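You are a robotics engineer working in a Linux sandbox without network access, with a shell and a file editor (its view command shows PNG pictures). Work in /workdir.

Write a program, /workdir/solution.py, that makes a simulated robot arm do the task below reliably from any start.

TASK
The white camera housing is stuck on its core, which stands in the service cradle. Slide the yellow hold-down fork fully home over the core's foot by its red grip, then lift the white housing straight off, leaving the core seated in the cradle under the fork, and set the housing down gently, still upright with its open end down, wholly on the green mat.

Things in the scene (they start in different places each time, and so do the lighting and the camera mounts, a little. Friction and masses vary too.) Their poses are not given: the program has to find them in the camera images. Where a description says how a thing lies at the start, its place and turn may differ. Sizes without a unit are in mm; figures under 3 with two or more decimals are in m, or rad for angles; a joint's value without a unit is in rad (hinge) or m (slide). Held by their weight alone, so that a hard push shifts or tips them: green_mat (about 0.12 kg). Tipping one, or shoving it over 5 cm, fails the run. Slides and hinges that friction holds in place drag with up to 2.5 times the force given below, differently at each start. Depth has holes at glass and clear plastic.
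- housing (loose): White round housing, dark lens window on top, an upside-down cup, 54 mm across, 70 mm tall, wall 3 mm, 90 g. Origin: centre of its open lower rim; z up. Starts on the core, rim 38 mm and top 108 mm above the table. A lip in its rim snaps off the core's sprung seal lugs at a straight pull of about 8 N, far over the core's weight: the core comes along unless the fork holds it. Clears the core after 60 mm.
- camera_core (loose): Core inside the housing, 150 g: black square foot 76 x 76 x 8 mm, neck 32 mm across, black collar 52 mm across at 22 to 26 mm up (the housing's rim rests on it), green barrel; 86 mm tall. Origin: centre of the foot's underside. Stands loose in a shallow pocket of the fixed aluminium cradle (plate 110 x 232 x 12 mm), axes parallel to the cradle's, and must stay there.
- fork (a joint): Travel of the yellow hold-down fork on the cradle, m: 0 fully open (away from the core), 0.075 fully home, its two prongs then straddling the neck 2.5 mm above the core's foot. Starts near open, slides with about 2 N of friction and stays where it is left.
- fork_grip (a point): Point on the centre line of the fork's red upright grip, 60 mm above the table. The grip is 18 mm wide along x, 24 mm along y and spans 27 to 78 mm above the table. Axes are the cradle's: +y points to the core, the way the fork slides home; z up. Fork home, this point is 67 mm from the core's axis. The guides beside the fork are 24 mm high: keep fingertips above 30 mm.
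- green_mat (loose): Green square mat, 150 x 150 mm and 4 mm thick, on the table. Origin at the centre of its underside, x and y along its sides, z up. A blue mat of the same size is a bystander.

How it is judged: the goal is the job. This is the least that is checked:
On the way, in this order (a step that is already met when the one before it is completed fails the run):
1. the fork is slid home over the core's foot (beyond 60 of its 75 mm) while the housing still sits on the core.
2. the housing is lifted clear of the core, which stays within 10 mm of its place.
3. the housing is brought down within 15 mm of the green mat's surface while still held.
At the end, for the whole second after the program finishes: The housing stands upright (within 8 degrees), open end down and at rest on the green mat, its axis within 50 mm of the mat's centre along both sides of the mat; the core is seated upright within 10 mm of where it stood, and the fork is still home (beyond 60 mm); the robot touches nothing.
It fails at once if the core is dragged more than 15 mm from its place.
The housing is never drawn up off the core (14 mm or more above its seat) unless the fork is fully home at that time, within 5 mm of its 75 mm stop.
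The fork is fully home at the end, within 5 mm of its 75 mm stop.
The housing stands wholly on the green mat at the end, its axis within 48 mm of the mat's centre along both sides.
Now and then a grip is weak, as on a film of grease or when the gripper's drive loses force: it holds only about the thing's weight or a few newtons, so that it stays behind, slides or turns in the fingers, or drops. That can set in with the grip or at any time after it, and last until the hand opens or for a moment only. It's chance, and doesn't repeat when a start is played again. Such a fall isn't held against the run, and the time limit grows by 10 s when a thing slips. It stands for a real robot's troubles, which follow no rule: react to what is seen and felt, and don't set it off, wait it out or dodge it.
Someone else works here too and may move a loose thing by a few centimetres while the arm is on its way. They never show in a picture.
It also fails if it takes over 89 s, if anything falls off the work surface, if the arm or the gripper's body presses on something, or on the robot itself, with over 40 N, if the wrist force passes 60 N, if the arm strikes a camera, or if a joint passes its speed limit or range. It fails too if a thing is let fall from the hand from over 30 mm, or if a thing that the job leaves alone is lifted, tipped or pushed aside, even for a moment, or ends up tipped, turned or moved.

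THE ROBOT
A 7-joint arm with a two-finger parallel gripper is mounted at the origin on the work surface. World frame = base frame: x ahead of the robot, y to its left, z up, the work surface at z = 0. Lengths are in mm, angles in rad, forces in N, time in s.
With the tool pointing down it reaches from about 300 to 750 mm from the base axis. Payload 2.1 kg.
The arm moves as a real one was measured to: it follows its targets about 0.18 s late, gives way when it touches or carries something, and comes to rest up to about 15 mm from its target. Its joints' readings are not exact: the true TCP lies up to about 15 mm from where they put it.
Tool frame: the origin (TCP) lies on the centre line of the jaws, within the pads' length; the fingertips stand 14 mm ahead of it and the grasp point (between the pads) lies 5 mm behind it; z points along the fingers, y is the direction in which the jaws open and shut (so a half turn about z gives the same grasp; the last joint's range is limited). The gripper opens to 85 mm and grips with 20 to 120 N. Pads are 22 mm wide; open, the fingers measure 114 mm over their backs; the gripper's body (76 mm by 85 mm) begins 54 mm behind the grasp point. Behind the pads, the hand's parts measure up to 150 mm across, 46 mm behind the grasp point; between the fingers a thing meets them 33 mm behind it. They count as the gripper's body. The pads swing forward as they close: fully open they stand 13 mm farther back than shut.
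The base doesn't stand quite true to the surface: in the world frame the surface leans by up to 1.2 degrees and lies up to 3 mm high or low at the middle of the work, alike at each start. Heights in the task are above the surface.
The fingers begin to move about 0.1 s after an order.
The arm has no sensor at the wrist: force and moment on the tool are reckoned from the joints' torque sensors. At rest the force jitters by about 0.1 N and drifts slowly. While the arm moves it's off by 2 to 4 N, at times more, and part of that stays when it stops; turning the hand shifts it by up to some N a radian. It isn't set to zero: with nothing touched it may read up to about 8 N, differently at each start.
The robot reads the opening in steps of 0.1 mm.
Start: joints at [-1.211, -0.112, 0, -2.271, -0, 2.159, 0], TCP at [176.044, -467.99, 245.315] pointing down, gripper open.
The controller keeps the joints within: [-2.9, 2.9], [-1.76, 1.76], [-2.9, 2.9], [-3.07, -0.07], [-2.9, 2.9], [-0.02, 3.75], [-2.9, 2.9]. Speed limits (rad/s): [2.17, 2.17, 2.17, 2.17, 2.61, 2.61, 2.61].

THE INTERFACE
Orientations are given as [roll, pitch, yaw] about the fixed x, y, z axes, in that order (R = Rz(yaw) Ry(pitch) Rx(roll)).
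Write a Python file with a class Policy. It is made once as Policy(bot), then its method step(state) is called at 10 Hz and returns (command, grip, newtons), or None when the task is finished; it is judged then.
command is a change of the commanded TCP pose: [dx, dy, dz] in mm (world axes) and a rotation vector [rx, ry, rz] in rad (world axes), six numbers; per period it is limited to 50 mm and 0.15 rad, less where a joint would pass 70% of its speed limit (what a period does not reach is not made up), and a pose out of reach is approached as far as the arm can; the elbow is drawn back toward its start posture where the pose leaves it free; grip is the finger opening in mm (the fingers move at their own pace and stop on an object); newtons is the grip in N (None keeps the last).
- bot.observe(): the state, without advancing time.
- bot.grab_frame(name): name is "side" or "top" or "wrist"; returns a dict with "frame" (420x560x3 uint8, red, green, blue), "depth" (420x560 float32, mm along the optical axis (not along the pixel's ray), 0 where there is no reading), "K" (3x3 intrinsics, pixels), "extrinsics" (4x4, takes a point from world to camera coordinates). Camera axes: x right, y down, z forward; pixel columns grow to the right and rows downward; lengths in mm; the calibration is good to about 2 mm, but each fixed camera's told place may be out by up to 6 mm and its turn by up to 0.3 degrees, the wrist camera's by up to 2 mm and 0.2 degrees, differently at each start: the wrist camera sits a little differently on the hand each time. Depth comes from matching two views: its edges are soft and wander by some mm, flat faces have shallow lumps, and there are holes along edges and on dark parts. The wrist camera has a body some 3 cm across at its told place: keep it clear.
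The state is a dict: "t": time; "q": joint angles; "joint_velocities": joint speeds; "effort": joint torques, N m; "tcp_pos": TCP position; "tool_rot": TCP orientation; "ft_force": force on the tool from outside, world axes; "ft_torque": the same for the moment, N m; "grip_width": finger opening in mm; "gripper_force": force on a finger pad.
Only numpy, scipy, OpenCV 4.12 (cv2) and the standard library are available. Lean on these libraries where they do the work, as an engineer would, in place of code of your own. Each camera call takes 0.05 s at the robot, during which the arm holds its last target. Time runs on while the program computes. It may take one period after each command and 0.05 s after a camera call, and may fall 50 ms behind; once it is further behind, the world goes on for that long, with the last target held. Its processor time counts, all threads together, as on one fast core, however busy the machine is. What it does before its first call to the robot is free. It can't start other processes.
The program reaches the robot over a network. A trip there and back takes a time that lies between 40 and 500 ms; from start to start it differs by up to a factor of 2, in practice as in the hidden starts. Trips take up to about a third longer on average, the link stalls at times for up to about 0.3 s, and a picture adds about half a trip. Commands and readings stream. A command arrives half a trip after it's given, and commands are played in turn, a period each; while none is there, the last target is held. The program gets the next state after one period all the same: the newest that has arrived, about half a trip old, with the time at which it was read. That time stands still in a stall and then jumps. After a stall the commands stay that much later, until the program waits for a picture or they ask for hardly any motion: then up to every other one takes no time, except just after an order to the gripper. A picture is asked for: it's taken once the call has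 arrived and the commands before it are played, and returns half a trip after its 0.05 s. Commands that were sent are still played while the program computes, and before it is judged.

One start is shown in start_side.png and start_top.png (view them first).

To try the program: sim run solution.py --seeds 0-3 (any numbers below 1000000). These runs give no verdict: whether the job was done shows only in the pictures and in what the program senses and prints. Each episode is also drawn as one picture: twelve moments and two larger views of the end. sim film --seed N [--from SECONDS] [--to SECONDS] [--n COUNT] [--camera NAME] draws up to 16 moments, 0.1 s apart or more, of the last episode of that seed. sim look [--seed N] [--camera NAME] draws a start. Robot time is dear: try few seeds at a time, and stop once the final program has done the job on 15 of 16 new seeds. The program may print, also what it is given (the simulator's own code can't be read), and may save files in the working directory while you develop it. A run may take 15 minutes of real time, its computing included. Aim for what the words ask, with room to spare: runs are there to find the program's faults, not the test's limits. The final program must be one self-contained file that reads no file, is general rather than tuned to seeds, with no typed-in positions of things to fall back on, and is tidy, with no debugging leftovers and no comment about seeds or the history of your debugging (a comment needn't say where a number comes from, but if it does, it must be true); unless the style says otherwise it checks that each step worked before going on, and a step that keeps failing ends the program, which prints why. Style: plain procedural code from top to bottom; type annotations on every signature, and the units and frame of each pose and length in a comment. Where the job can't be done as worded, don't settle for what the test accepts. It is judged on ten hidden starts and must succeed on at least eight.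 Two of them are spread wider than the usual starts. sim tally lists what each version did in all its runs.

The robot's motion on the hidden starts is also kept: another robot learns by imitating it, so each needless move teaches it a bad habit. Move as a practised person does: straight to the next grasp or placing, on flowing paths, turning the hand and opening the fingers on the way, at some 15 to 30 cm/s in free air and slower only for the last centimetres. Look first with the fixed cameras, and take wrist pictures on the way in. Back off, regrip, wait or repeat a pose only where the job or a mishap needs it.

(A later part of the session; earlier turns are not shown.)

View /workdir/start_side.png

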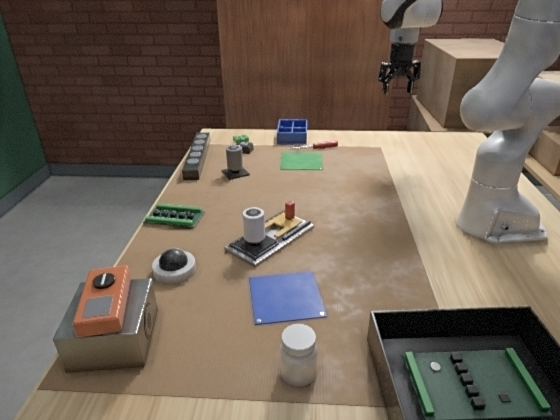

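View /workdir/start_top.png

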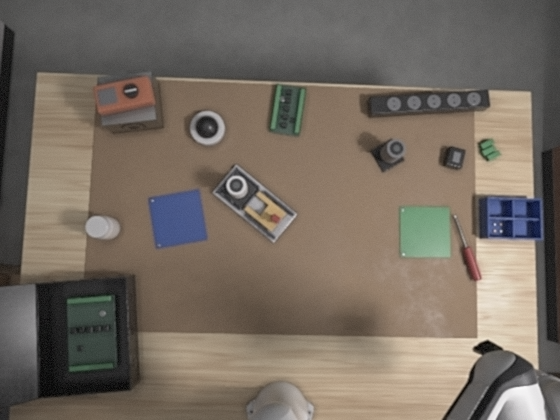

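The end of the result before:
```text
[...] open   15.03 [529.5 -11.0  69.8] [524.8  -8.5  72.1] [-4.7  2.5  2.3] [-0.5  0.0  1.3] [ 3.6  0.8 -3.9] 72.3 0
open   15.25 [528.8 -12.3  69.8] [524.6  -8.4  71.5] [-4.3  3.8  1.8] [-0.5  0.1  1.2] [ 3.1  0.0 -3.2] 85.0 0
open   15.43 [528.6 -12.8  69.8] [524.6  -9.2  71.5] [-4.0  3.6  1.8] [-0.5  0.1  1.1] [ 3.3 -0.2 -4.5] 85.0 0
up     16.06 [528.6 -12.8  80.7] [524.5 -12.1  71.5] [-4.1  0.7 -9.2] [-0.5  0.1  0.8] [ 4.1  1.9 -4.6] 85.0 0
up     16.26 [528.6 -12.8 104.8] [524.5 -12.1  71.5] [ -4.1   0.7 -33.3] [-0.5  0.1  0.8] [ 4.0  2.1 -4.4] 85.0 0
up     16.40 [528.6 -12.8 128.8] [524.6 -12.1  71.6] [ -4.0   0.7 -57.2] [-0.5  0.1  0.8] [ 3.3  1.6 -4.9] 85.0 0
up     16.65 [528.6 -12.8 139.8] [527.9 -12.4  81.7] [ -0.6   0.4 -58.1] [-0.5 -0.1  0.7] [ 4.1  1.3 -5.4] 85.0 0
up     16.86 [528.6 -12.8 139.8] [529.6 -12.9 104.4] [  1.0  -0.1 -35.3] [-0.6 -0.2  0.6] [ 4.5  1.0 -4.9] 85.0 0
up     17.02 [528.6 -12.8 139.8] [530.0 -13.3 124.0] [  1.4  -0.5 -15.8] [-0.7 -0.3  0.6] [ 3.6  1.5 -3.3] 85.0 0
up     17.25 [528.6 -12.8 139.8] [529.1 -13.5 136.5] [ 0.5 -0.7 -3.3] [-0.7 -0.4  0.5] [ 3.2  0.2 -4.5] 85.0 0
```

```bash
cd /workdir; for s in $(seq 10 33); do sim look --seed $s --camera top; done | awk '{print $2}' > l.txt; python3 -c "
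import cv2,numpy as np
ims=[cv2.imread(f.strip())[60:350,50:530] for f in open('l.txt')]
cv2.imwrite('m.png',np.vstack([np.hstack(ims[i:i+4]) for i in range(0,24,4)]))"
```

View /workdir/m.png

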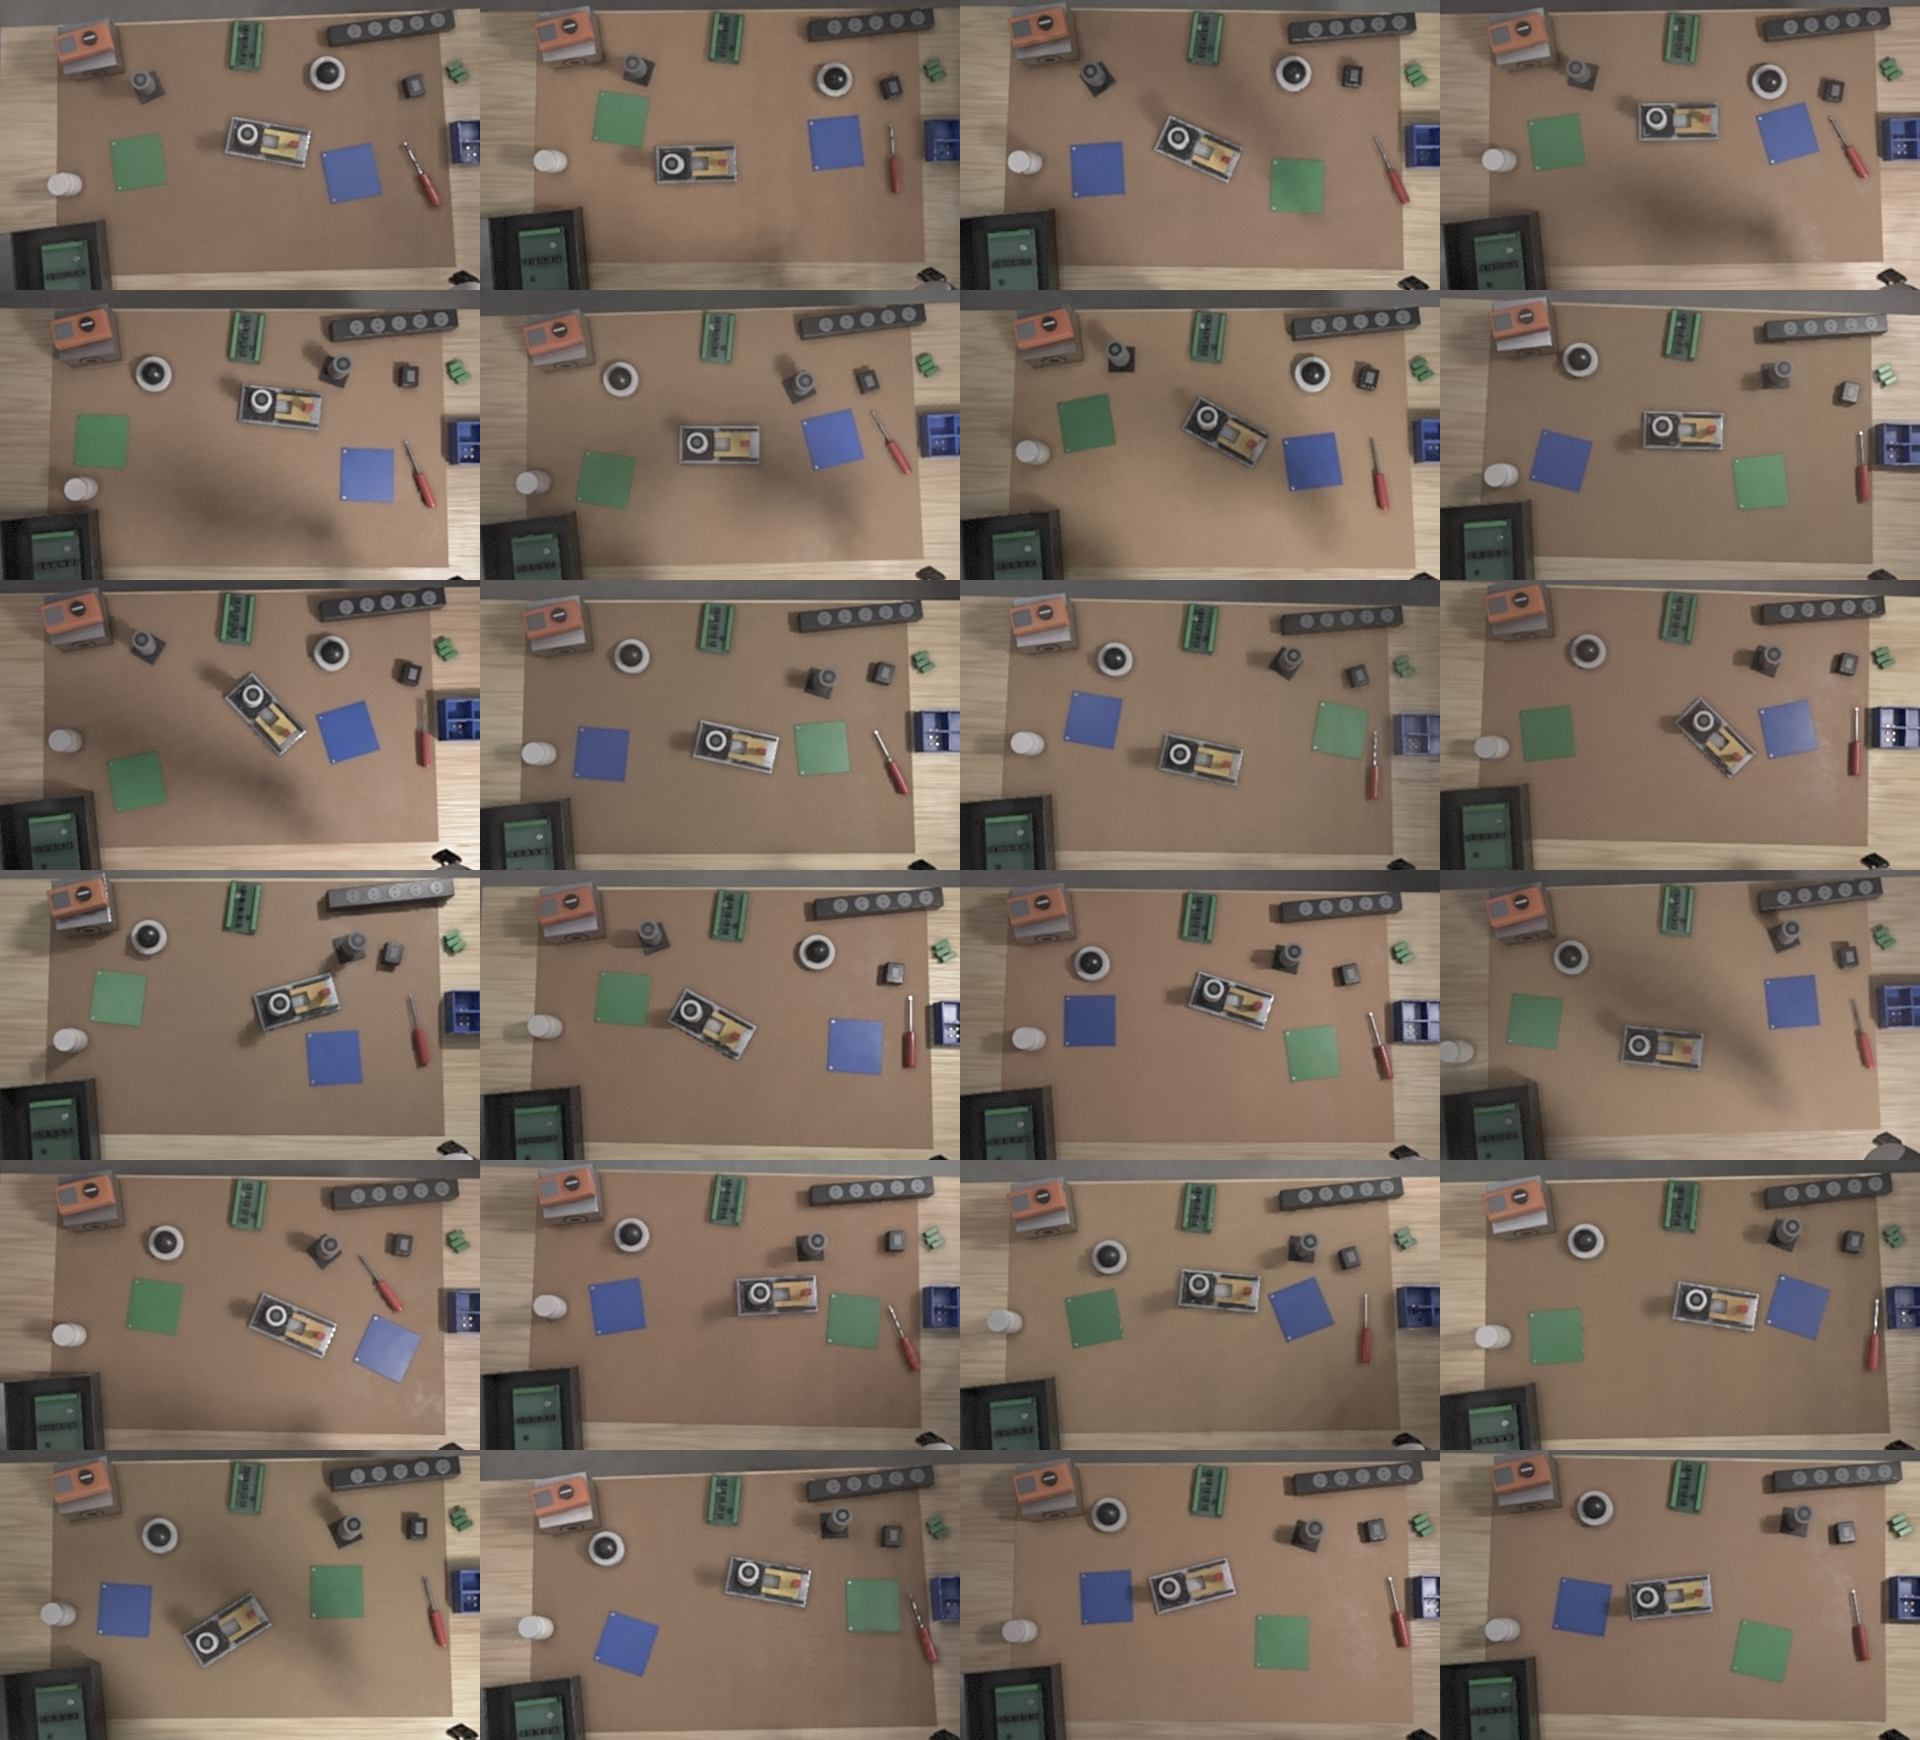

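```bash
cd /workdir; cat > solution.py <<'E'
"""Slide the hold-down fork home, pull the housing off its core, stand it on the green mat.

Lengths are in mm, angles in rad, forces in N and times in s. Two frames are used:
  world frame: the robot's base frame as the fixed cameras see it;
  arm frame:   the same frame as the joint readings give it, up to about 15 mm off.
The wrist camera rides on the hand, so it measures in the arm frame: the fixed cameras
say where to go, and the wrist camera says where exactly to grasp and to set down.
"Height" always means height above the table.
"""
from collections.abc import Callable, Generator
from dataclasses import dataclass
from typing import Any

import cv2
import numpy as np
from scipy.ndimage import uniform_filter1d
from scipy.optimize import least_squares
from scipy.spatial import KDTree
from scipy.spatial.transform import Rotation, Slerp

Command = tuple[np.ndarray, float, float]  # TCP change (mm, rad), opening (mm), grip (N)
Steps = Generator[Command, None, Any]      # a piece of work, one command per period

# The things, mm.
HOUSING_RADIUS = 27.0
HOUSING_LENGTH = 70.0
SEATED_TOP = 108.0      # height of the housing's top on the core
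GRIP_TOP = 78.0         # height of the red grip's top
GRIP_WIDTH = 18.0
HOME_GAP = 67.0         # red grip to the core's axis, fork home
FORK_TRAVEL = 75.0
MAT_SIDE = 150.0
MAT_THICKNESS = 4.0

# The hand, mm.
FULL_OPENING = 85.0
FORK_OPENING = 52.0
FORK_TCP_HEIGHT = 60.0  # keeps the fingertips above the guides, the palm above the housing
GRASP_DEPTH = 24.0      # TCP below the housing's top
STRAIGHT_PULL = 85.0    # clears the core even if the housing has slid 25 mm in the fingers
GRIP_FORCE = 50.0       # N

# Motion.
PERIOD = 0.1            # s
FAST = 280.0            # mm/s, free air
NEAR = 150.0            # mm/s, close to things
SLOW = 60.0             # mm/s, the last centimetres
ACCELERATION = 600.0    # mm/s^2
TURN_RATE = 0.8         # rad/s, mean over a move
ROUNDING = 50           # mm of path over which a corner is rounded
WRIST_RANGE = 2.6       # rad, how far the last joint is turned where there is a choice
ATTEMPTS = 4
UP = np.array([0.0, 0.0, 1.0])


class JobFailed(Exception):
    """A step keeps failing; the message says which and why."""


@dataclass
class Arm:
    """The robot, its newest state, and what it was last told."""
    bot: Any
    state: dict
    target: np.ndarray                      # commanded TCP position, mm, arm frame
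    turn: Rotation                          # commanded TCP orientation, arm frame
    opening: float = FULL_OPENING           # commanded finger opening, mm
    table_normal: np.ndarray | None = None  # unit vector, world frame
    tcp_in_camera: np.ndarray | None = None  # mm, wrist camera frame


@dataclass
class View:
    """One picture, in the world frame (fixed cameras) or the arm frame (wrist camera)."""
    points: np.ndarray   # rows x columns x 3, mm, NaN without depth
    height: np.ndarray   # rows x columns, mm above the table
    hsv: np.ndarray      # rows x columns x 3, OpenCV's ranges
    plane: np.ndarray    # the table: z = plane . (x, y, 1), mm
    eye: np.ndarray      # the camera's position, mm
    tcp: np.ndarray | None = None  # wrist camera only: TCP when the picture was taken, mm
    plumb: np.ndarray | None = None  # wrist camera only: tool z that is square to the table


# ---------------------------------------------------------------- seeing

def unit(vector: np.ndarray) -> np.ndarray:
    return vector / np.linalg.norm(vector)


def flat(vector: np.ndarray) -> np.ndarray:
    """The horizontal part of a vector."""
    return vector * [1.0, 1.0, 0.0]


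def normal_of(plane: np.ndarray) -> np.ndarray:
    return unit(np.array([-plane[0], -plane[1], 1.0]))


def on_table(view: View, place: np.ndarray, height: float) -> np.ndarray:
    """The point at `height` mm over the table at place's x and y (mm, the view's frame)."""
    return np.array([place[0], place[1], view.plane @ [place[0], place[1], 1.0] + height])


def fit_table(points: np.ndarray) -> np.ndarray:
    """The table plane through a picture's points (mm), ever more strictly dropping the rest."""
    sample = points[::5, ::5].reshape(-1, 3).astype(float)
    sample = sample[np.abs(sample[:, 2]) < 45.0]
    if len(sample) < 200:
        raise JobFailed("the table is not in the picture")
    basis = np.c_[sample[:, :2], np.ones(len(sample))]
    kept = np.ones(len(sample), bool)
    for band in (12.0, 8.0, 5.0, 4.0, 3.0, 2.5, 2.5):
        plane = np.linalg.lstsq(basis[kept], sample[kept, 2], rcond=None)[0]
        misfit = np.abs(basis @ plane - sample[:, 2])
        kept = misfit < max(band, np.median(misfit))
    return plane


def look(arm: Arm, camera: str) -> View:
    """Take a picture and turn it into points with their heights."""
    shot = arm.bot.grab_frame(camera)
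    arm.state = arm.bot.observe()
    pose = np.linalg.inv(shot["extrinsics"])
    eye = pose[:3, 3]
    points = cv2.depthTo3d(shot["depth"], shot["K"]) if False else None
    rows, columns = np.indices(shot["depth"].shape, dtype=np.float32)
    depth = np.where(shot["depth"] > 0, shot["depth"], np.nan)
    pixels = np.dstack([columns * depth, rows * depth, depth])
    points = cv2.transform(pixels, np.c_[pose[:3, :3] @ np.linalg.inv(shot["K"]), eye])
    plane = fit_table(points)
    tcp = plumb = None
    if camera == "wrist":
        # The joints' errors show as a false lean of the table: turn it out, about the TCP.
        tcp = pose[:3, :3] @ arm.tcp_in_camera + eye
        plumb = -normal_of(plane)
        level = Rotation.align_vectors([arm.table_normal], [-plumb])[0].as_matrix()
        points = cv2.transform(points, np.c_[level, tcp - level @ tcp])
        eye = tcp + level @ (eye - tcp)
        plane = fit_table(points)
    height = points[..., 2] - plane[0] * points[..., 0] - plane[1] * points[..., 1] - plane[2]
    hsv = cv2.cvtColor(shot["frame"], cv2.COLOR_RGB2HSV)
    return View(points, height, hsv, plane, eye, tcp, plumb)


def blobs(mask: np.ndarray, least: int) -> list[np.ndarray]:
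    """The connected parts of a mask that have at least `least` pixels, largest first."""
    count, labels, stats, _ = cv2.connectedComponentsWithStats(mask.astype(np.uint8))
    areas = stats[:, cv2.CC_STAT_AREA]
    return [labels == i for i in sorted(range(1, count), key=lambda i: -areas[i])
            if areas[i] >= least]


def within(view: View, place: np.ndarray, radius: float) -> np.ndarray:
    """Mask of the points horizontally within `radius` mm of `place` (mm, the view's frame)."""
    return np.hypot(view.points[..., 0] - place[0], view.points[..., 1] - place[1]) < radius


def is_red(view: View) -> np.ndarray:
    hue, saturation, value = cv2.split(view.hsv)
    return ((hue < 9) | (hue > 168)) & (saturation > 70) & (value > 45)


def is_green(view: View) -> np.ndarray:
    hue, saturation, value = cv2.split(view.hsv)
    return (hue > 42) & (hue < 92) & (saturation > 30) & (value > 30)


def is_white(view: View) -> np.ndarray:
    return (view.hsv[..., 1] < 75) & (view.hsv[..., 2] > 95)


def find_cradle(view: View) -> tuple[np.ndarray, np.ndarray]:
    """The tops of the red grip and of the housing (mm, world frame), from the top camera.

    They are told from look-alikes as a pair: the right heights, the right distance apart.
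    """
    grips = [np.median(view.points[part], axis=0)
             for part in blobs(is_red(view) & (view.height > 50) & (view.height < 92), 5)]
    pairs = []
    for part in blobs(np.abs(view.height - SEATED_TOP) < 15.0, 60):
        centre, radius = cv2.minEnclosingCircle(view.points[part][:, :2])
        misfit = abs(radius - HOUSING_RADIUS) + abs(np.median(view.height[part]) - SEATED_TOP)
        for grip in grips:
            gap = np.linalg.norm(grip[:2] - centre)
            misplaced = max(0.0, HOME_GAP - gap, gap - HOME_GAP - FORK_TRAVEL)
            pairs.append((misfit + misplaced, grip, np.array(centre)))
    misfit, grip, centre = min(pairs, key=lambda pair: pair[0], default=(np.inf, None, None))
    if misfit > 20.0:
        raise JobFailed("the top camera shows no housing with a red grip beside it")
    return on_table(view, grip, GRIP_TOP), on_table(view, centre, SEATED_TOP)


def find_mat(view: View) -> np.ndarray:
    """The centre of the green mat's surface (mm, world frame), from the top camera."""
    squares = []
    for part in blobs(is_green(view) & (np.abs(view.height) < 14.0), 400):
        centre, sides, _ = cv2.minAreaRect(view.points[part][:, :2])
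        squares.append((np.abs(np.subtract(sides, MAT_SIDE)).sum(), np.array(centre)))
    misfit, centre = min(squares, key=lambda square: square[0], default=(np.inf, None))
    if misfit > 70.0:
        raise JobFailed("the top camera shows no green mat")
    return on_table(view, centre, MAT_THICKNESS)


def refine_mat(view: View, guess: np.ndarray) -> np.ndarray | None:
    """The centre of the mat's surface near `guess` (mm, the view's frame), if it is in view.

    The hand hides part of the mat, so a square is slid over a map of the table to where
    it covers the most green and the least bare table; hidden ground counts for neither.
    """
    cell, size = 2.0, 200  # mm per cell, cells along the map's side
    ground = np.abs(view.height - MAT_THICKNESS / 2) < 7.0
    cells = np.round((view.points[ground][:, :2] - guess[:2]) / cell + size / 2).astype(int)
    inside = ((cells >= 0) & (cells < size)).all(axis=1)
    votes = np.zeros((size, size), np.float32)
    votes[cells[inside, 1], cells[inside, 0]] = np.where(is_green(view)[ground][inside], 1, -1)
    side = round(MAT_SIDE / cell)
    best, centre = 0.15, None
    for degrees in range(0, 90, 4):
        turn = cv2.getRotationMatrix2D((size / 2, size / 2), degrees, 1.0)
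        cover = cv2.blur(cv2.warpAffine(votes, turn, (size, size)), (side, side),
                         borderType=cv2.BORDER_CONSTANT)
        _, score, _, place = cv2.minMaxLoc(cover)
        if score > best:
            best, centre = score, cv2.invertAffineTransform(turn) @ [*place, 1.0]
    if centre is None:
        return None
    return on_table(view, guess[:2] + (centre - size / 2) * cell, MAT_THICKNESS)


def refine_grip(view: View, guess: np.ndarray) -> np.ndarray | None:
    """The centre of the red grip's top near `guess` (mm, arm frame), if it is in view."""
    top = is_red(view) & (np.abs(view.height - GRIP_TOP) < 6.0) & within(view, guess, 100.0)
    for part in blobs(top, 80):
        centre, sides, _ = cv2.minAreaRect(view.points[part][:, :2])
        if 11.0 < min(sides) and max(sides) < 32.0:
            return on_table(view, np.array(centre), GRIP_TOP)
    return None


def refine_top(view: View, guess: np.ndarray) -> np.ndarray | None:
    """The centre of the upright housing's top near `guess` (mm, arm frame), if it is in view."""
    near = is_white(view) & within(view, guess, HOUSING_RADIUS + 20.0)
    near &= np.abs(view.points[..., 2] - guess[2]) < 35.0
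    if near.sum() < 300:
        return None
    height = np.percentile(view.height[near], 85)
    for part in blobs(near & (np.abs(view.height - height) < 4.0), 300):
        centre, radius = cv2.minEnclosingCircle(view.points[part][:, :2])
        if abs(radius - HOUSING_RADIUS) < 4.0:
            return on_table(view, np.array(centre), np.median(view.height[part]))
    return None


# ---------------------------------------------------------------- moving

def hand_turn(tool_z: np.ndarray, tool_x: np.ndarray) -> Rotation:
    """The orientation with the fingers along tool_z and the tool's x as near tool_x as can be."""
    tool_y = unit(np.cross(tool_z, tool_x))
    return Rotation.from_matrix(np.c_[np.cross(tool_y, tool_z), tool_y, tool_z])


def within_wrist_range(turn: Rotation, place: np.ndarray) -> Rotation:
    """A downward `turn`, yawed as little as the last joint needs at `place` (mm, arm frame)."""
    tool_x = turn.apply([1.0, 0.0, 0.0])
    last_joint = np.angle(complex(*place[:2]) / complex(*tool_x[:2]))
    excess = last_joint - np.clip(last_joint, -WRIST_RANGE, WRIST_RANGE)
    return Rotation.from_rotvec(excess * UP) * turn


def send(arm: Arm, target: np.ndarray, turn: Rotation) -> Steps:
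    """Command a TCP pose (mm, arm frame) for one period."""
    change = np.r_[target - arm.target, (turn * arm.turn.inv()).as_rotvec()]
    arm.target, arm.turn = target, turn
    yield change, arm.opening, GRIP_FORCE


def hold(arm: Arm, periods: int) -> Steps:
    for _ in range(periods):
        yield from send(arm, arm.target, arm.turn)


def move(arm: Arm, legs: list[tuple[np.ndarray, float]], turn: Rotation | None = None,
         end_speed: float = 0.0, stop: Callable[[], bool] | None = None) -> Steps:
    """Flow along legs of (end point in mm, arm frame; speed in mm/s), rounding the corners.

    The hand turns to `turn` on the way. Returns False if `stop` cut the move short.
    """
    corners = np.array([arm.target] + [point for point, _ in legs])
    reach = np.r_[0.0, np.cumsum(np.linalg.norm(np.diff(corners, axis=0), axis=1) + 1e-3)]
    along = np.linspace(0.0, reach[-1], max(3, round(reach[-1] / 2.0)))  # about every 2 mm
    path = np.c_[tuple(np.interp(along, reach, axis) for axis in corners.T)]
    margin = min(ROUNDING // 4, len(path) - 1)
    path = np.pad(path, ((margin, margin), (0, 0)), "reflect", reflect_type="odd")
    path = uniform_filter1d(path, 2 * margin + 1, axis=0)[margin:-margin]

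    limit = np.array([speed for _, speed in legs])[np.searchsorted(reach[1:-1], along)]
    limit[0], limit[-1] = 0.0, end_speed
    speed = np.sqrt((limit ** 2 + 2 * ACCELERATION * np.abs(along[:, None] - along)).min(axis=1))
    times = np.r_[0.0, np.cumsum(2 * np.diff(along) / (speed[1:] + speed[:-1]))]
    turn = arm.turn if turn is None else turn
    duration = max(times[-1], (turn * arm.turn.inv()).magnitude() / TURN_RATE)
    turning = Slerp([0.0, 1.0], Rotation.concatenate([arm.turn, turn]))
    for share in np.linspace(0.0, 1.0, int(np.ceil(duration / PERIOD)) + 1)[1:]:
        if stop is not None and stop():
            return False
        point = np.array([np.interp(share * times[-1], times, axis) for axis in path.T])
        yield from send(arm, point, turning(share * share * (3.0 - 2.0 * share)))
    return True


def come_to_rest(arm: Arm, near: float, stop: Callable[[], bool] | None = None) -> Steps:
    """Hold until the readings show the TCP slow and within `near` mm of its target, or 1.5 s."""
    for _ in range(15):
        before = arm.state
        yield from hold(arm, 1)
        elapsed = arm.state["t"] - before["t"]
        moved = np.linalg.norm(arm.state["tcp_pos"] - before["tcp_pos"])
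        if stop is not None and stop():
            return
        if moved < 30.0 * elapsed and np.linalg.norm(arm.state["tcp_pos"] - arm.target) < near:
            return


def grasp(arm: Arm, place: np.ndarray, width: float) -> Steps:
    """Finish arriving at `place` (mm, arm frame) and close; True if `width` mm is held.

    The arm rests short of its target, so the rest is made up while the fingers close.
    """
    for _ in range(3):
        yield from come_to_rest(arm, 18.0)
        error = place - arm.state["tcp_pos"]
        if np.linalg.norm(error) < 9.0:
            break
        yield from move(arm, [(arm.target + np.clip(error, -12.0, 12.0), SLOW)])
        yield from hold(arm, 4)
    else:
        return False
    arm.opening = 0.0
    yield from send(arm, arm.target + error, arm.turn)
    for _ in range(20):
        before = arm.state
        yield from hold(arm, 1)
        still = abs(arm.state["grip_width"] - before["grip_width"]) < 1.0
        if still and arm.state["t"] > before["t"] and arm.state["grip_width"] < width + 6.0:
            break
    return holds(arm, width)


def holds(arm: Arm, width: float) -> bool:
    """Whether the fingers are still stopped by something `width` mm across."""
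    return abs(arm.state["grip_width"] - width) < 7.0


def release(arm: Arm, opening: float) -> Steps:
    """Open to `opening` mm, taking the push off first so that the arm does not spring."""
    rest = arm.state["tcp_pos"]
    yield from send(arm, (arm.target + rest) / 2, arm.turn)
    arm.opening = opening
    yield from send(arm, rest, arm.turn)
    yield from hold(arm, 2)


# ---------------------------------------------------------------- the job

def push_fork(arm: Arm, along: np.ndarray, travel: float) -> Steps:
    """Push the held grip `travel` mm along the unit vector `along`, onto the fork's stop."""
    start = arm.state["tcp_pos"]

    def slipped() -> bool:
        return not holds(arm, GRIP_WIDTH)

    # The arm is soft: its target has to lead by enough to beat the fork's friction.
    if not (yield from move(arm, [(start + (travel + 12.0) * along, 110.0)], end_speed=30.0,
                            stop=slipped)):
        return
    for _ in range(20):
        before = arm.state
        yield from send(arm, arm.target + 1.5 * along, arm.turn)
        done = (arm.state["tcp_pos"] - start) @ along
        advance = (arm.state["tcp_pos"] - before["tcp_pos"]) @ along
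        if slipped() or (done > travel - 5.0 and advance < 4.0 * (arm.state["t"] - before["t"])):
            return


def slide_fork_home(arm: Arm, grip: np.ndarray, top: np.ndarray) -> Steps:
    """Slide the fork home, given the tops of grip and housing (mm, world frame).

    Returns the centre of the housing's top (mm, arm frame), the hand open at the grip.
    """
    along = unit(flat(top - grip))
    arm.opening = FORK_OPENING
    lookout = grip + 100.0 * UP + 35.0 * unit(flat(arm.target - grip))
    # Tool x points away from the core, which puts the wrist camera on the core's side.
    yield from move(arm, [(lookout, FAST)], hand_turn(-UP, -along), end_speed=100.0)
    view = look(arm, "wrist")
    seen = refine_grip(view, grip)
    if seen is None:
        yield from move(arm, [(grip + 120.0 * UP, NEAR)])
        view = look(arm, "wrist")
        seen = refine_grip(view, grip)
    if seen is None:
        raise JobFailed("the wrist camera does not find the red grip")
    grip, top = seen, top + seen - grip

    for attempt in range(ATTEMPTS):
        place = on_table(view, grip, FORK_TCP_HEIGHT)
        legs = [(place + 45.0 * UP, 200.0), (place + 15.0 * UP, NEAR)] if attempt == 0 else []
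        yield from move(arm, legs + [(place, SLOW)], hand_turn(view.plumb, -along))
        if (yield from grasp(arm, place, GRIP_WIDTH)):
            yield from push_fork(arm, along, (top - grip) @ along - HOME_GAP)
        yield from release(arm, FULL_OPENING)
        view = look(arm, "wrist")
        seen_grip, seen_top = refine_grip(view, top - HOME_GAP * along), refine_top(view, top)
        if seen_grip is None or seen_top is None:
            raise JobFailed("the wrist camera does not show grip and housing")
        grip, top = seen_grip, seen_top
        short = np.linalg.norm(flat(top - grip)) - HOME_GAP
        if short < 2.5:
            return top
        print(f"The fork is {short:.0f} mm short of home: taking hold again.")
    raise JobFailed("the fork does not go home")


def set_down(arm: Arm, mat: np.ndarray) -> Steps:
    """Lower the held housing onto the mat (mm, world frame) and let go; False if it was lost."""
    def lost() -> bool:
        return not holds(arm, 2 * HOUSING_RADIUS)

    view = look(arm, "wrist")
    top = refine_top(view, view.tcp + GRASP_DEPTH * UP)
    if lost() or top is None:
        return False
    seen = refine_mat(view, mat)
    mat = on_table(view, mat, MAT_THICKNESS) if seen is None else seen
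    place = view.tcp + mat + HOUSING_LENGTH * UP - top
    if not (yield from move(arm, [(place + 10.0 * UP, NEAR), (place - 3.0 * UP, 35.0)],
                            end_speed=15.0, stop=lost)):
        return False
    for _ in range(20):
        before = arm.state
        yield from send(arm, arm.target - 0.8 * UP, arm.turn)
        if lost():
            return False
        sunk = before["tcp_pos"][2] - arm.state["tcp_pos"][2]
        if arm.state["tcp_pos"][2] < place[2] + 4.0 and sunk < 2.0 * (arm.state["t"] - before["t"]):
            break
    yield from release(arm, FULL_OPENING)
    yield from hold(arm, 1)
    yield from move(arm, [(arm.target + 75.0 * UP, NEAR)])
    view = look(arm, "wrist")
    top = refine_top(view, mat + HOUSING_LENGTH * UP)
    print("placed", top - mat)
    return True


def do_job(arm: Arm) -> Steps:
    overview = look(arm, "top")
    arm.table_normal = normal_of(overview.plane)
    arm.tcp_in_camera = (arm.bot.grab_frame("wrist")["extrinsics"] @ [*arm.target, 1.0])[:3]
    grip, top = find_cradle(overview)
    mat = find_mat(overview)

    top = yield from slide_fork_home(arm, grip, top)

    place = top - GRASP_DEPTH * UP
    yield from move(arm, [(place - 35.0 * unit(flat(place - arm.target)), NEAR), (place, 100.0)])
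    if not (yield from grasp(arm, place, 2 * HOUSING_RADIUS)):
        raise JobFailed("no housing")
    start = arm.state["tcp_pos"]
    apex = start + (STRAIGHT_PULL + ROUNDING / 2) * arm.table_normal
    hover = mat + (HOUSING_LENGTH - GRASP_DEPTH + 50.0) * UP
    way = unit(flat(hover - apex))
    crest = flat(hover) - 60.0 * way + apex[2] * UP
    ok = yield from move(arm, [(start + 25.0 * arm.table_normal, SLOW), (apex, NEAR), (crest, FAST), (hover, 200.0)],
                    within_wrist_range(arm.turn, hover), end_speed=60.0, stop=lambda: not holds(arm, 54))
    if not ok or not (yield from set_down(arm, mat)):
        yield from hold(arm, 10)
        raise JobFailed("lost")


class Policy:
    """Plays the job one command per period."""

    def __init__(self, bot: Any) -> None:
        state = bot.observe()
        self.arm = Arm(bot, state, np.array(state["tcp_pos"]),
                       Rotation.from_euler("xyz", state["tool_rot"]))
        self.job = do_job(self.arm)

    def step(self, state: dict) -> Command | None:
        self.arm.state = state
        try:
            return next(self.job, None)
        except JobFailed as reason:
            print(f"Stopped: {reason}.")
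            return None
E
sed -i '/depthTo3d/d' solution.py
cat > harness.txt <<'E'

import pickle as _pk, time as _tm, sys as _sys
_P=Policy
class _Bot:
    def __init__(s,b): s.b=b; s.pics=[]
    def observe(s): return s.b.observe()
    def grab_frame(s,n):
        c=s.b.grab_frame(n); s.pics.append((n,c,s.b.observe())); return c
class Policy(_P):
    def __init__(s,bot):
        s.b=_Bot(bot); s.log=[]; _P.__init__(s,s.b)
    def step(s,st):
        t0=_tm.process_time()
        try: r=_P.step(s,st)
        except Exception:
            import traceback; print(traceback.format_exc()); r=None
        g=s.job;tag=[]
        while g is not None and g.gi_frame is not None: tag.append(g.__name__); g=g.gi_yieldfrom
        s.log.append(('/'.join(x[:7] for x in tag[1:-1]),st,s.arm.target.copy(),s.arm.turn.as_quat(),s.arm.opening,_tm.process_time()-t0))
        if r is None:
            s.b.grab_frame('top')
            f=f'/workdir/d/r{_tm.time():.3f}.pkl'; _pk.dump((s.log,s.b.pics),open(f,'wb')); print(f)
        return r
E
cat > lg.py <<'E'
import pickle,sys,numpy as np,cv2
from scipy.spatial.transform import Rotation as R
np.set_printoptions(precision=1,suppress=True,linewidth=200,floatmode='fixed')
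log,pics=pickle.load(open(sys.argv[1],'rb'))
a,b=(float(x) for x in sys.argv[2:4])
for tag,st,p,q,o,c in log:
  if a<=st['t']<=b: print(f"{tag[-23:]:23}{st['t']:6.2f}",p,st['tcp_pos'],np.degrees((R.from_euler('xyz',st['tool_rot'])*R.from_quat(q).inv()).as_rotvec()),st['ft_force'],f"{o:.0f} {st['grip_width']:.1f} {st['gripper_force']:.0f}",f"{c*1000:.0f}ms" if c>.02 else '')
ims=[cv2.putText(c['frame'][...,::-1].copy(),f"{n} {st['t']:.1f}",(5,20),0,.6,(0,255,255),2) for n,c,st in pics[2:]]
while len(ims)%3: ims.append(ims[0]*0)
cv2.imwrite('m2.png',np.vstack([np.hstack(ims[i:i+3]) for i in range(0,len(ims),3)]))
E
cat solution.py harness.txt > dev.py; sim run dev.py --seeds 0-3
```

```text
seed 0: ran (2.42 s)
  peaks (forces smoothed over 0.04 s; joint_speed as a share of its limit): {'wrist_N': 0.08, 'joint_speed': 0.0}
  printed:
    Traceback (most recent call last):
      File "/workdir/dev.py", line 510, in step
        try: r=_P.step(s,st)
               ~~~~~~~^^^^^^
      File "/workdir/dev.py", line 493, in step
        return next(self.job, None)
      File "/workdir/dev.py", line 460, in do_job
        grip, top = find_cradle(overview)
                    ~~~~~~~~~~~^^^^^^^^^^
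      File "/workdir/dev.py", line 180, in find_cradle
        centre, radius = cv2.minEnclosingCircle(view.points[part][:, :2])
                         ~~~~~~~~~~~~~~~~~~~~~~^^^^^^^^^^^^^^^^^^^^^^^^^^
    cv2.error: OpenCV(4.12.0) /io/opencv/modules/imgproc/src/shapedescr.cpp:201: error: (-215:Assertion failed) count >= 0 && (depth == CV_32F || depth == CV_32S) in function 'minEnclosingCircle'
    
    
    /workdir/d/r1799215798.422.pkl
seed 1: ran (2.67 s)
  peaks (forces smoothed over 0.04 s; joint_speed as a share of its limit): {'wrist_N': 0.08, 'joint_speed': 0.0}
  printed:
    Traceback (most recent call last):
      File "/workdir/dev.py", line 510, in step
        try: r=_P.step(s,st)
               ~~~~~~~^^^^^^
      File "/workdir/dev.py", line 493, in step
        return next(self.job, None)
      File "/workdir/dev.py", line 460, in do_job
        grip, top = find_cradle(overview)
                    ~~~~~~~~~~~^^^^^^^^^^
      File "/workdir/dev.py", line 180, in find_cradle
        centre, radius = cv2.minEnclosingCircle(view.points[part][:, :2])
                         ~~~~~~~~~~~~~~~~~~~~~~^^^^^^^^^^^^^^^^^^^^^^^^^^
    cv2.error: OpenCV(4.12.0) /io/opencv/modules/imgproc/src/shapedescr.cpp:201: error: (-215:Assertion failed) count >= 0 && (depth == CV_32F || depth == CV_32S) in function 'minEnclosingCircle'
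    
    
    /workdir/d/r1799215799.565.pkl
seed 2: ran (2.68 s)
  peaks (forces smoothed over 0.04 s; joint_speed as a share of its limit): {'wrist_N': 0.08, 'joint_speed': 0.0}
  printed:
    Traceback (most recent call last):
      File "/workdir/dev.py", line 510, in step
        try: r=_P.step(s,st)
               ~~~~~~~^^^^^^
      File "/workdir/dev.py", line 493, in step
        return next(self.job, None)
      File "/workdir/dev.py", line 460, in do_job
        grip, top = find_cradle(overview)
                    ~~~~~~~~~~~^^^^^^^^^^
      File "/workdir/dev.py", line 180, in find_cradle
        centre, radius = cv2.minEnclosingCircle(view.points[part][:, :2])
                         ~~~~~~~~~~~~~~~~~~~~~~^^^^^^^^^^^^^^^^^^^^^^^^^^
    cv2.error: OpenCV(4.12.0) /io/opencv/modules/imgproc/src/shapedescr.cpp:201: error: (-215:Assertion failed) count >= 0 && (depth == CV_32F || depth == CV_32S) in function 'minEnclosingCircle'
    
    
    /workdir/d/r1799215800.653.pkl
seed 3: ran (2.38 s)
  peaks (forces smoothed over 0.04 s; joint_speed as a share of its limit): {'wrist_N': 0.08, 'joint_speed': 0.0}
  printed:
    Traceback (most recent call last):
      File "/workdir/dev.py", line 510, in step
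        try: r=_P.step(s,st)
               ~~~~~~~^^^^^^
      File "/workdir/dev.py", line 493, in step
        return next(self.job, None)
      File "/workdir/dev.py", line 460, in do_job
        grip, top = find_cradle(overview)
                    ~~~~~~~~~~~^^^^^^^^^^
      File "/workdir/dev.py", line 180, in find_cradle
        centre, radius = cv2.minEnclosingCircle(view.points[part][:, :2])
                         ~~~~~~~~~~~~~~~~~~~~~~^^^^^^^^^^^^^^^^^^^^^^^^^^
    cv2.error: OpenCV(4.12.0) /io/opencv/modules/imgproc/src/shapedescr.cpp:201: error: (-215:Assertion failed) count >= 0 && (depth == CV_32F || depth == CV_32S) in function 'minEnclosingCircle'
    
    
    /workdir/d/r1799215799.543.pkl
4 run
```

```bash
cd /workdir; rm d/r*; sed -i 's/depth = np.where(shot\["depth"\] > 0, shot\["depth"\], np.nan)/depth = np.where(shot["depth"] > 0, shot["depth"], np.nan).astype(np.float32)/' solution.py
cat > off.py <<'E'
import pickle,glob,time,numpy as np
from solution import *
np.set_printoptions(precision=1,suppress=True)
class B:
    def grab_frame(s,n): return s.c
    def observe(s): return {}
b=B();arm=Arm(b,{},None,None)
for f in sorted(glob.glob('d/c*.pkl')):
    o=pickle.load(open(f,'rb'));b.c=o['top'];t=time.process_time();v=look(arm,'top');g,T=find_cradle(v);m=find_mat(v);print(b.c['depth'].dtype,g,T,m,refine_mat(v,m+20),time.process_time()-t)
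arm.tcp_in_camera=(o['wrist']['extrinsics']@[*o['st']['tcp_pos'],1])[:3]
for f in sorted(glob.glob('d/e*.pkl')):
  log,pics=pickle.load(open(f,'rb'))
  for tag,n,c,st in pics[:-2]:
    b.c=c;t=time.process_time();v=look(arm,n)
    if n=='top': arm.table_normal=normal_of(v.plane);g,T=find_cradle(v);print(g,T);continue
    print(tag,refine_grip(v,g),refine_top(v,T),v.tcp,time.process_time()-t)
E
python3 off.py
```

```text
Traceback (most recent call last):
  File "/workdir/off.py", line 9, in <module>
    o=pickle.load(open(f,'rb'));b.c=o['top'];t=time.process_time();v=look(arm,'top');g,T=find_cradle(v);m=find_mat(v);print(b.c['depth'].dtype,g,T,m,refine_mat(v,m+20),time.process_time()-t)
                                                                                         ~~~~~~~~~~~^^^
  File "/workdir/solution.py", line 180, in find_cradle
    centre, radius = cv2.minEnclosingCircle(view.points[part][:, :2])
                     ~~~~~~~~~~~~~~~~~~~~~~^^^^^^^^^^^^^^^^^^^^^^^^^^
cv2.error: OpenCV(4.12.0) /io/opencv/modules/imgproc/src/shapedescr.cpp:201: error: (-215:Assertion failed) count >= 0 && (depth == CV_32F || depth == CV_32S) in function 'minEnclosingCircle'
```

```bash
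cd /workdir; sed -i 's/view.points\[part\]\[:, :2\]/view.points[part, :2]/; s/view.points\[ground\]\[:, :2\]/view.points[ground, :2]/' solution.py; python3 off.py
```

```text
float32 [477.9 -78.4  81. ] [538.6  44.  112.7] [ 482.1 -336.8    3.2] [ 481.4 -336.3    3.2] 0.129452656
float32 [473.2 -33.4  81.2] [423.2  97.4 112.6] [ 555.5 -247.4    4.8] [ 554.8 -246.9    4.8] 0.11920065300000005
float32 [663.2  -5.2  75.3] [644.  123.5 107.8] [583.8 305.5   7.2] [583.6 305.5   7.2] 0.10392920699999975
float32 [497.8  -8.3  83.5] [496.  124.3 115.7] [605.6 338.3  15.5] [605.6 338.3  15.5] 0.09445119499999999
float32 [509.2 -32.2  73.9] [509.  101.1 106. ] [ 429.7 -326.9   -4.9] [ 429.1 -325.6   -4.9] 0.0940349610000002
float32 [622.1 -67.5  78.6] [617.   70.1 110.7] [482.1 266.2   9.3] [480.6 267.    9.3] 0.09469190100000002
[663.2  -5.2  75.3] [644.  123.5 107.8]
hover [669.6 -19.1  85. ] [650.  111.8 117.2] [643.7  -6.4 199.2] 0.07222115000000029
hold [669.2 -19.6  85.5] [651.  111.6 117.3] [658.5  -6.8 194.5] 0.08001832799999997
corr [670.2 -19.6  86.2] None [670.3 -21.3  71.6] 0.05422558300000002
push [662.5  47.2  87.1] [651.6 112.8 118.2] [662.9  45.2  72.9] 0.12868195699999996
push2 [661.2  47.2  87.2] [651.5 112.9 118.2] [662.9  45.5  73. ] 0.13488289899999995
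open [661.3  46.3  87.1] [651.5 112.4 117.7] [663.   63.7  73. ] 0.11000748600000021
up [660.5  46.6  87. ] [650.8 112.5 117.6] [663.5  62.9 139.6] 0.0739766340000001
[477.9 -78.4  81. ] [538.6  44.  112.7]
hover [482.9 -84.9  84.6] [539.6  30.2 114.9] [463.2 -79.6 204.8] 0.06655113100000021
hold [482.7 -85.1  84.6] [540.5  31.8 115.1] [470.1 -73.6 203.4] 0.06747839900000008
corr [484.7 -83.5  84.5] None [487.  -88.7  67.1] 0.05454430499999985
push [513.7 -24.3  85.7] [543.1  35.6 115.4] [511.5 -27.1  68.5] 0.11729518199999989
push2 [513.8 -23.8  85.7] [543.2  35.7 115.5] [511.6 -27.   68.5] 0.10399515699999995
open [513.6 -24.3  85.8] [542.8  35.4 115.5] [524.5 -11.7  71.5] 0.11230734199999981
up [513.1 -24.4  86. ] [542.3  34.9 115.8] [528.7 -13.5 136.4] 0.07273706400000002
```

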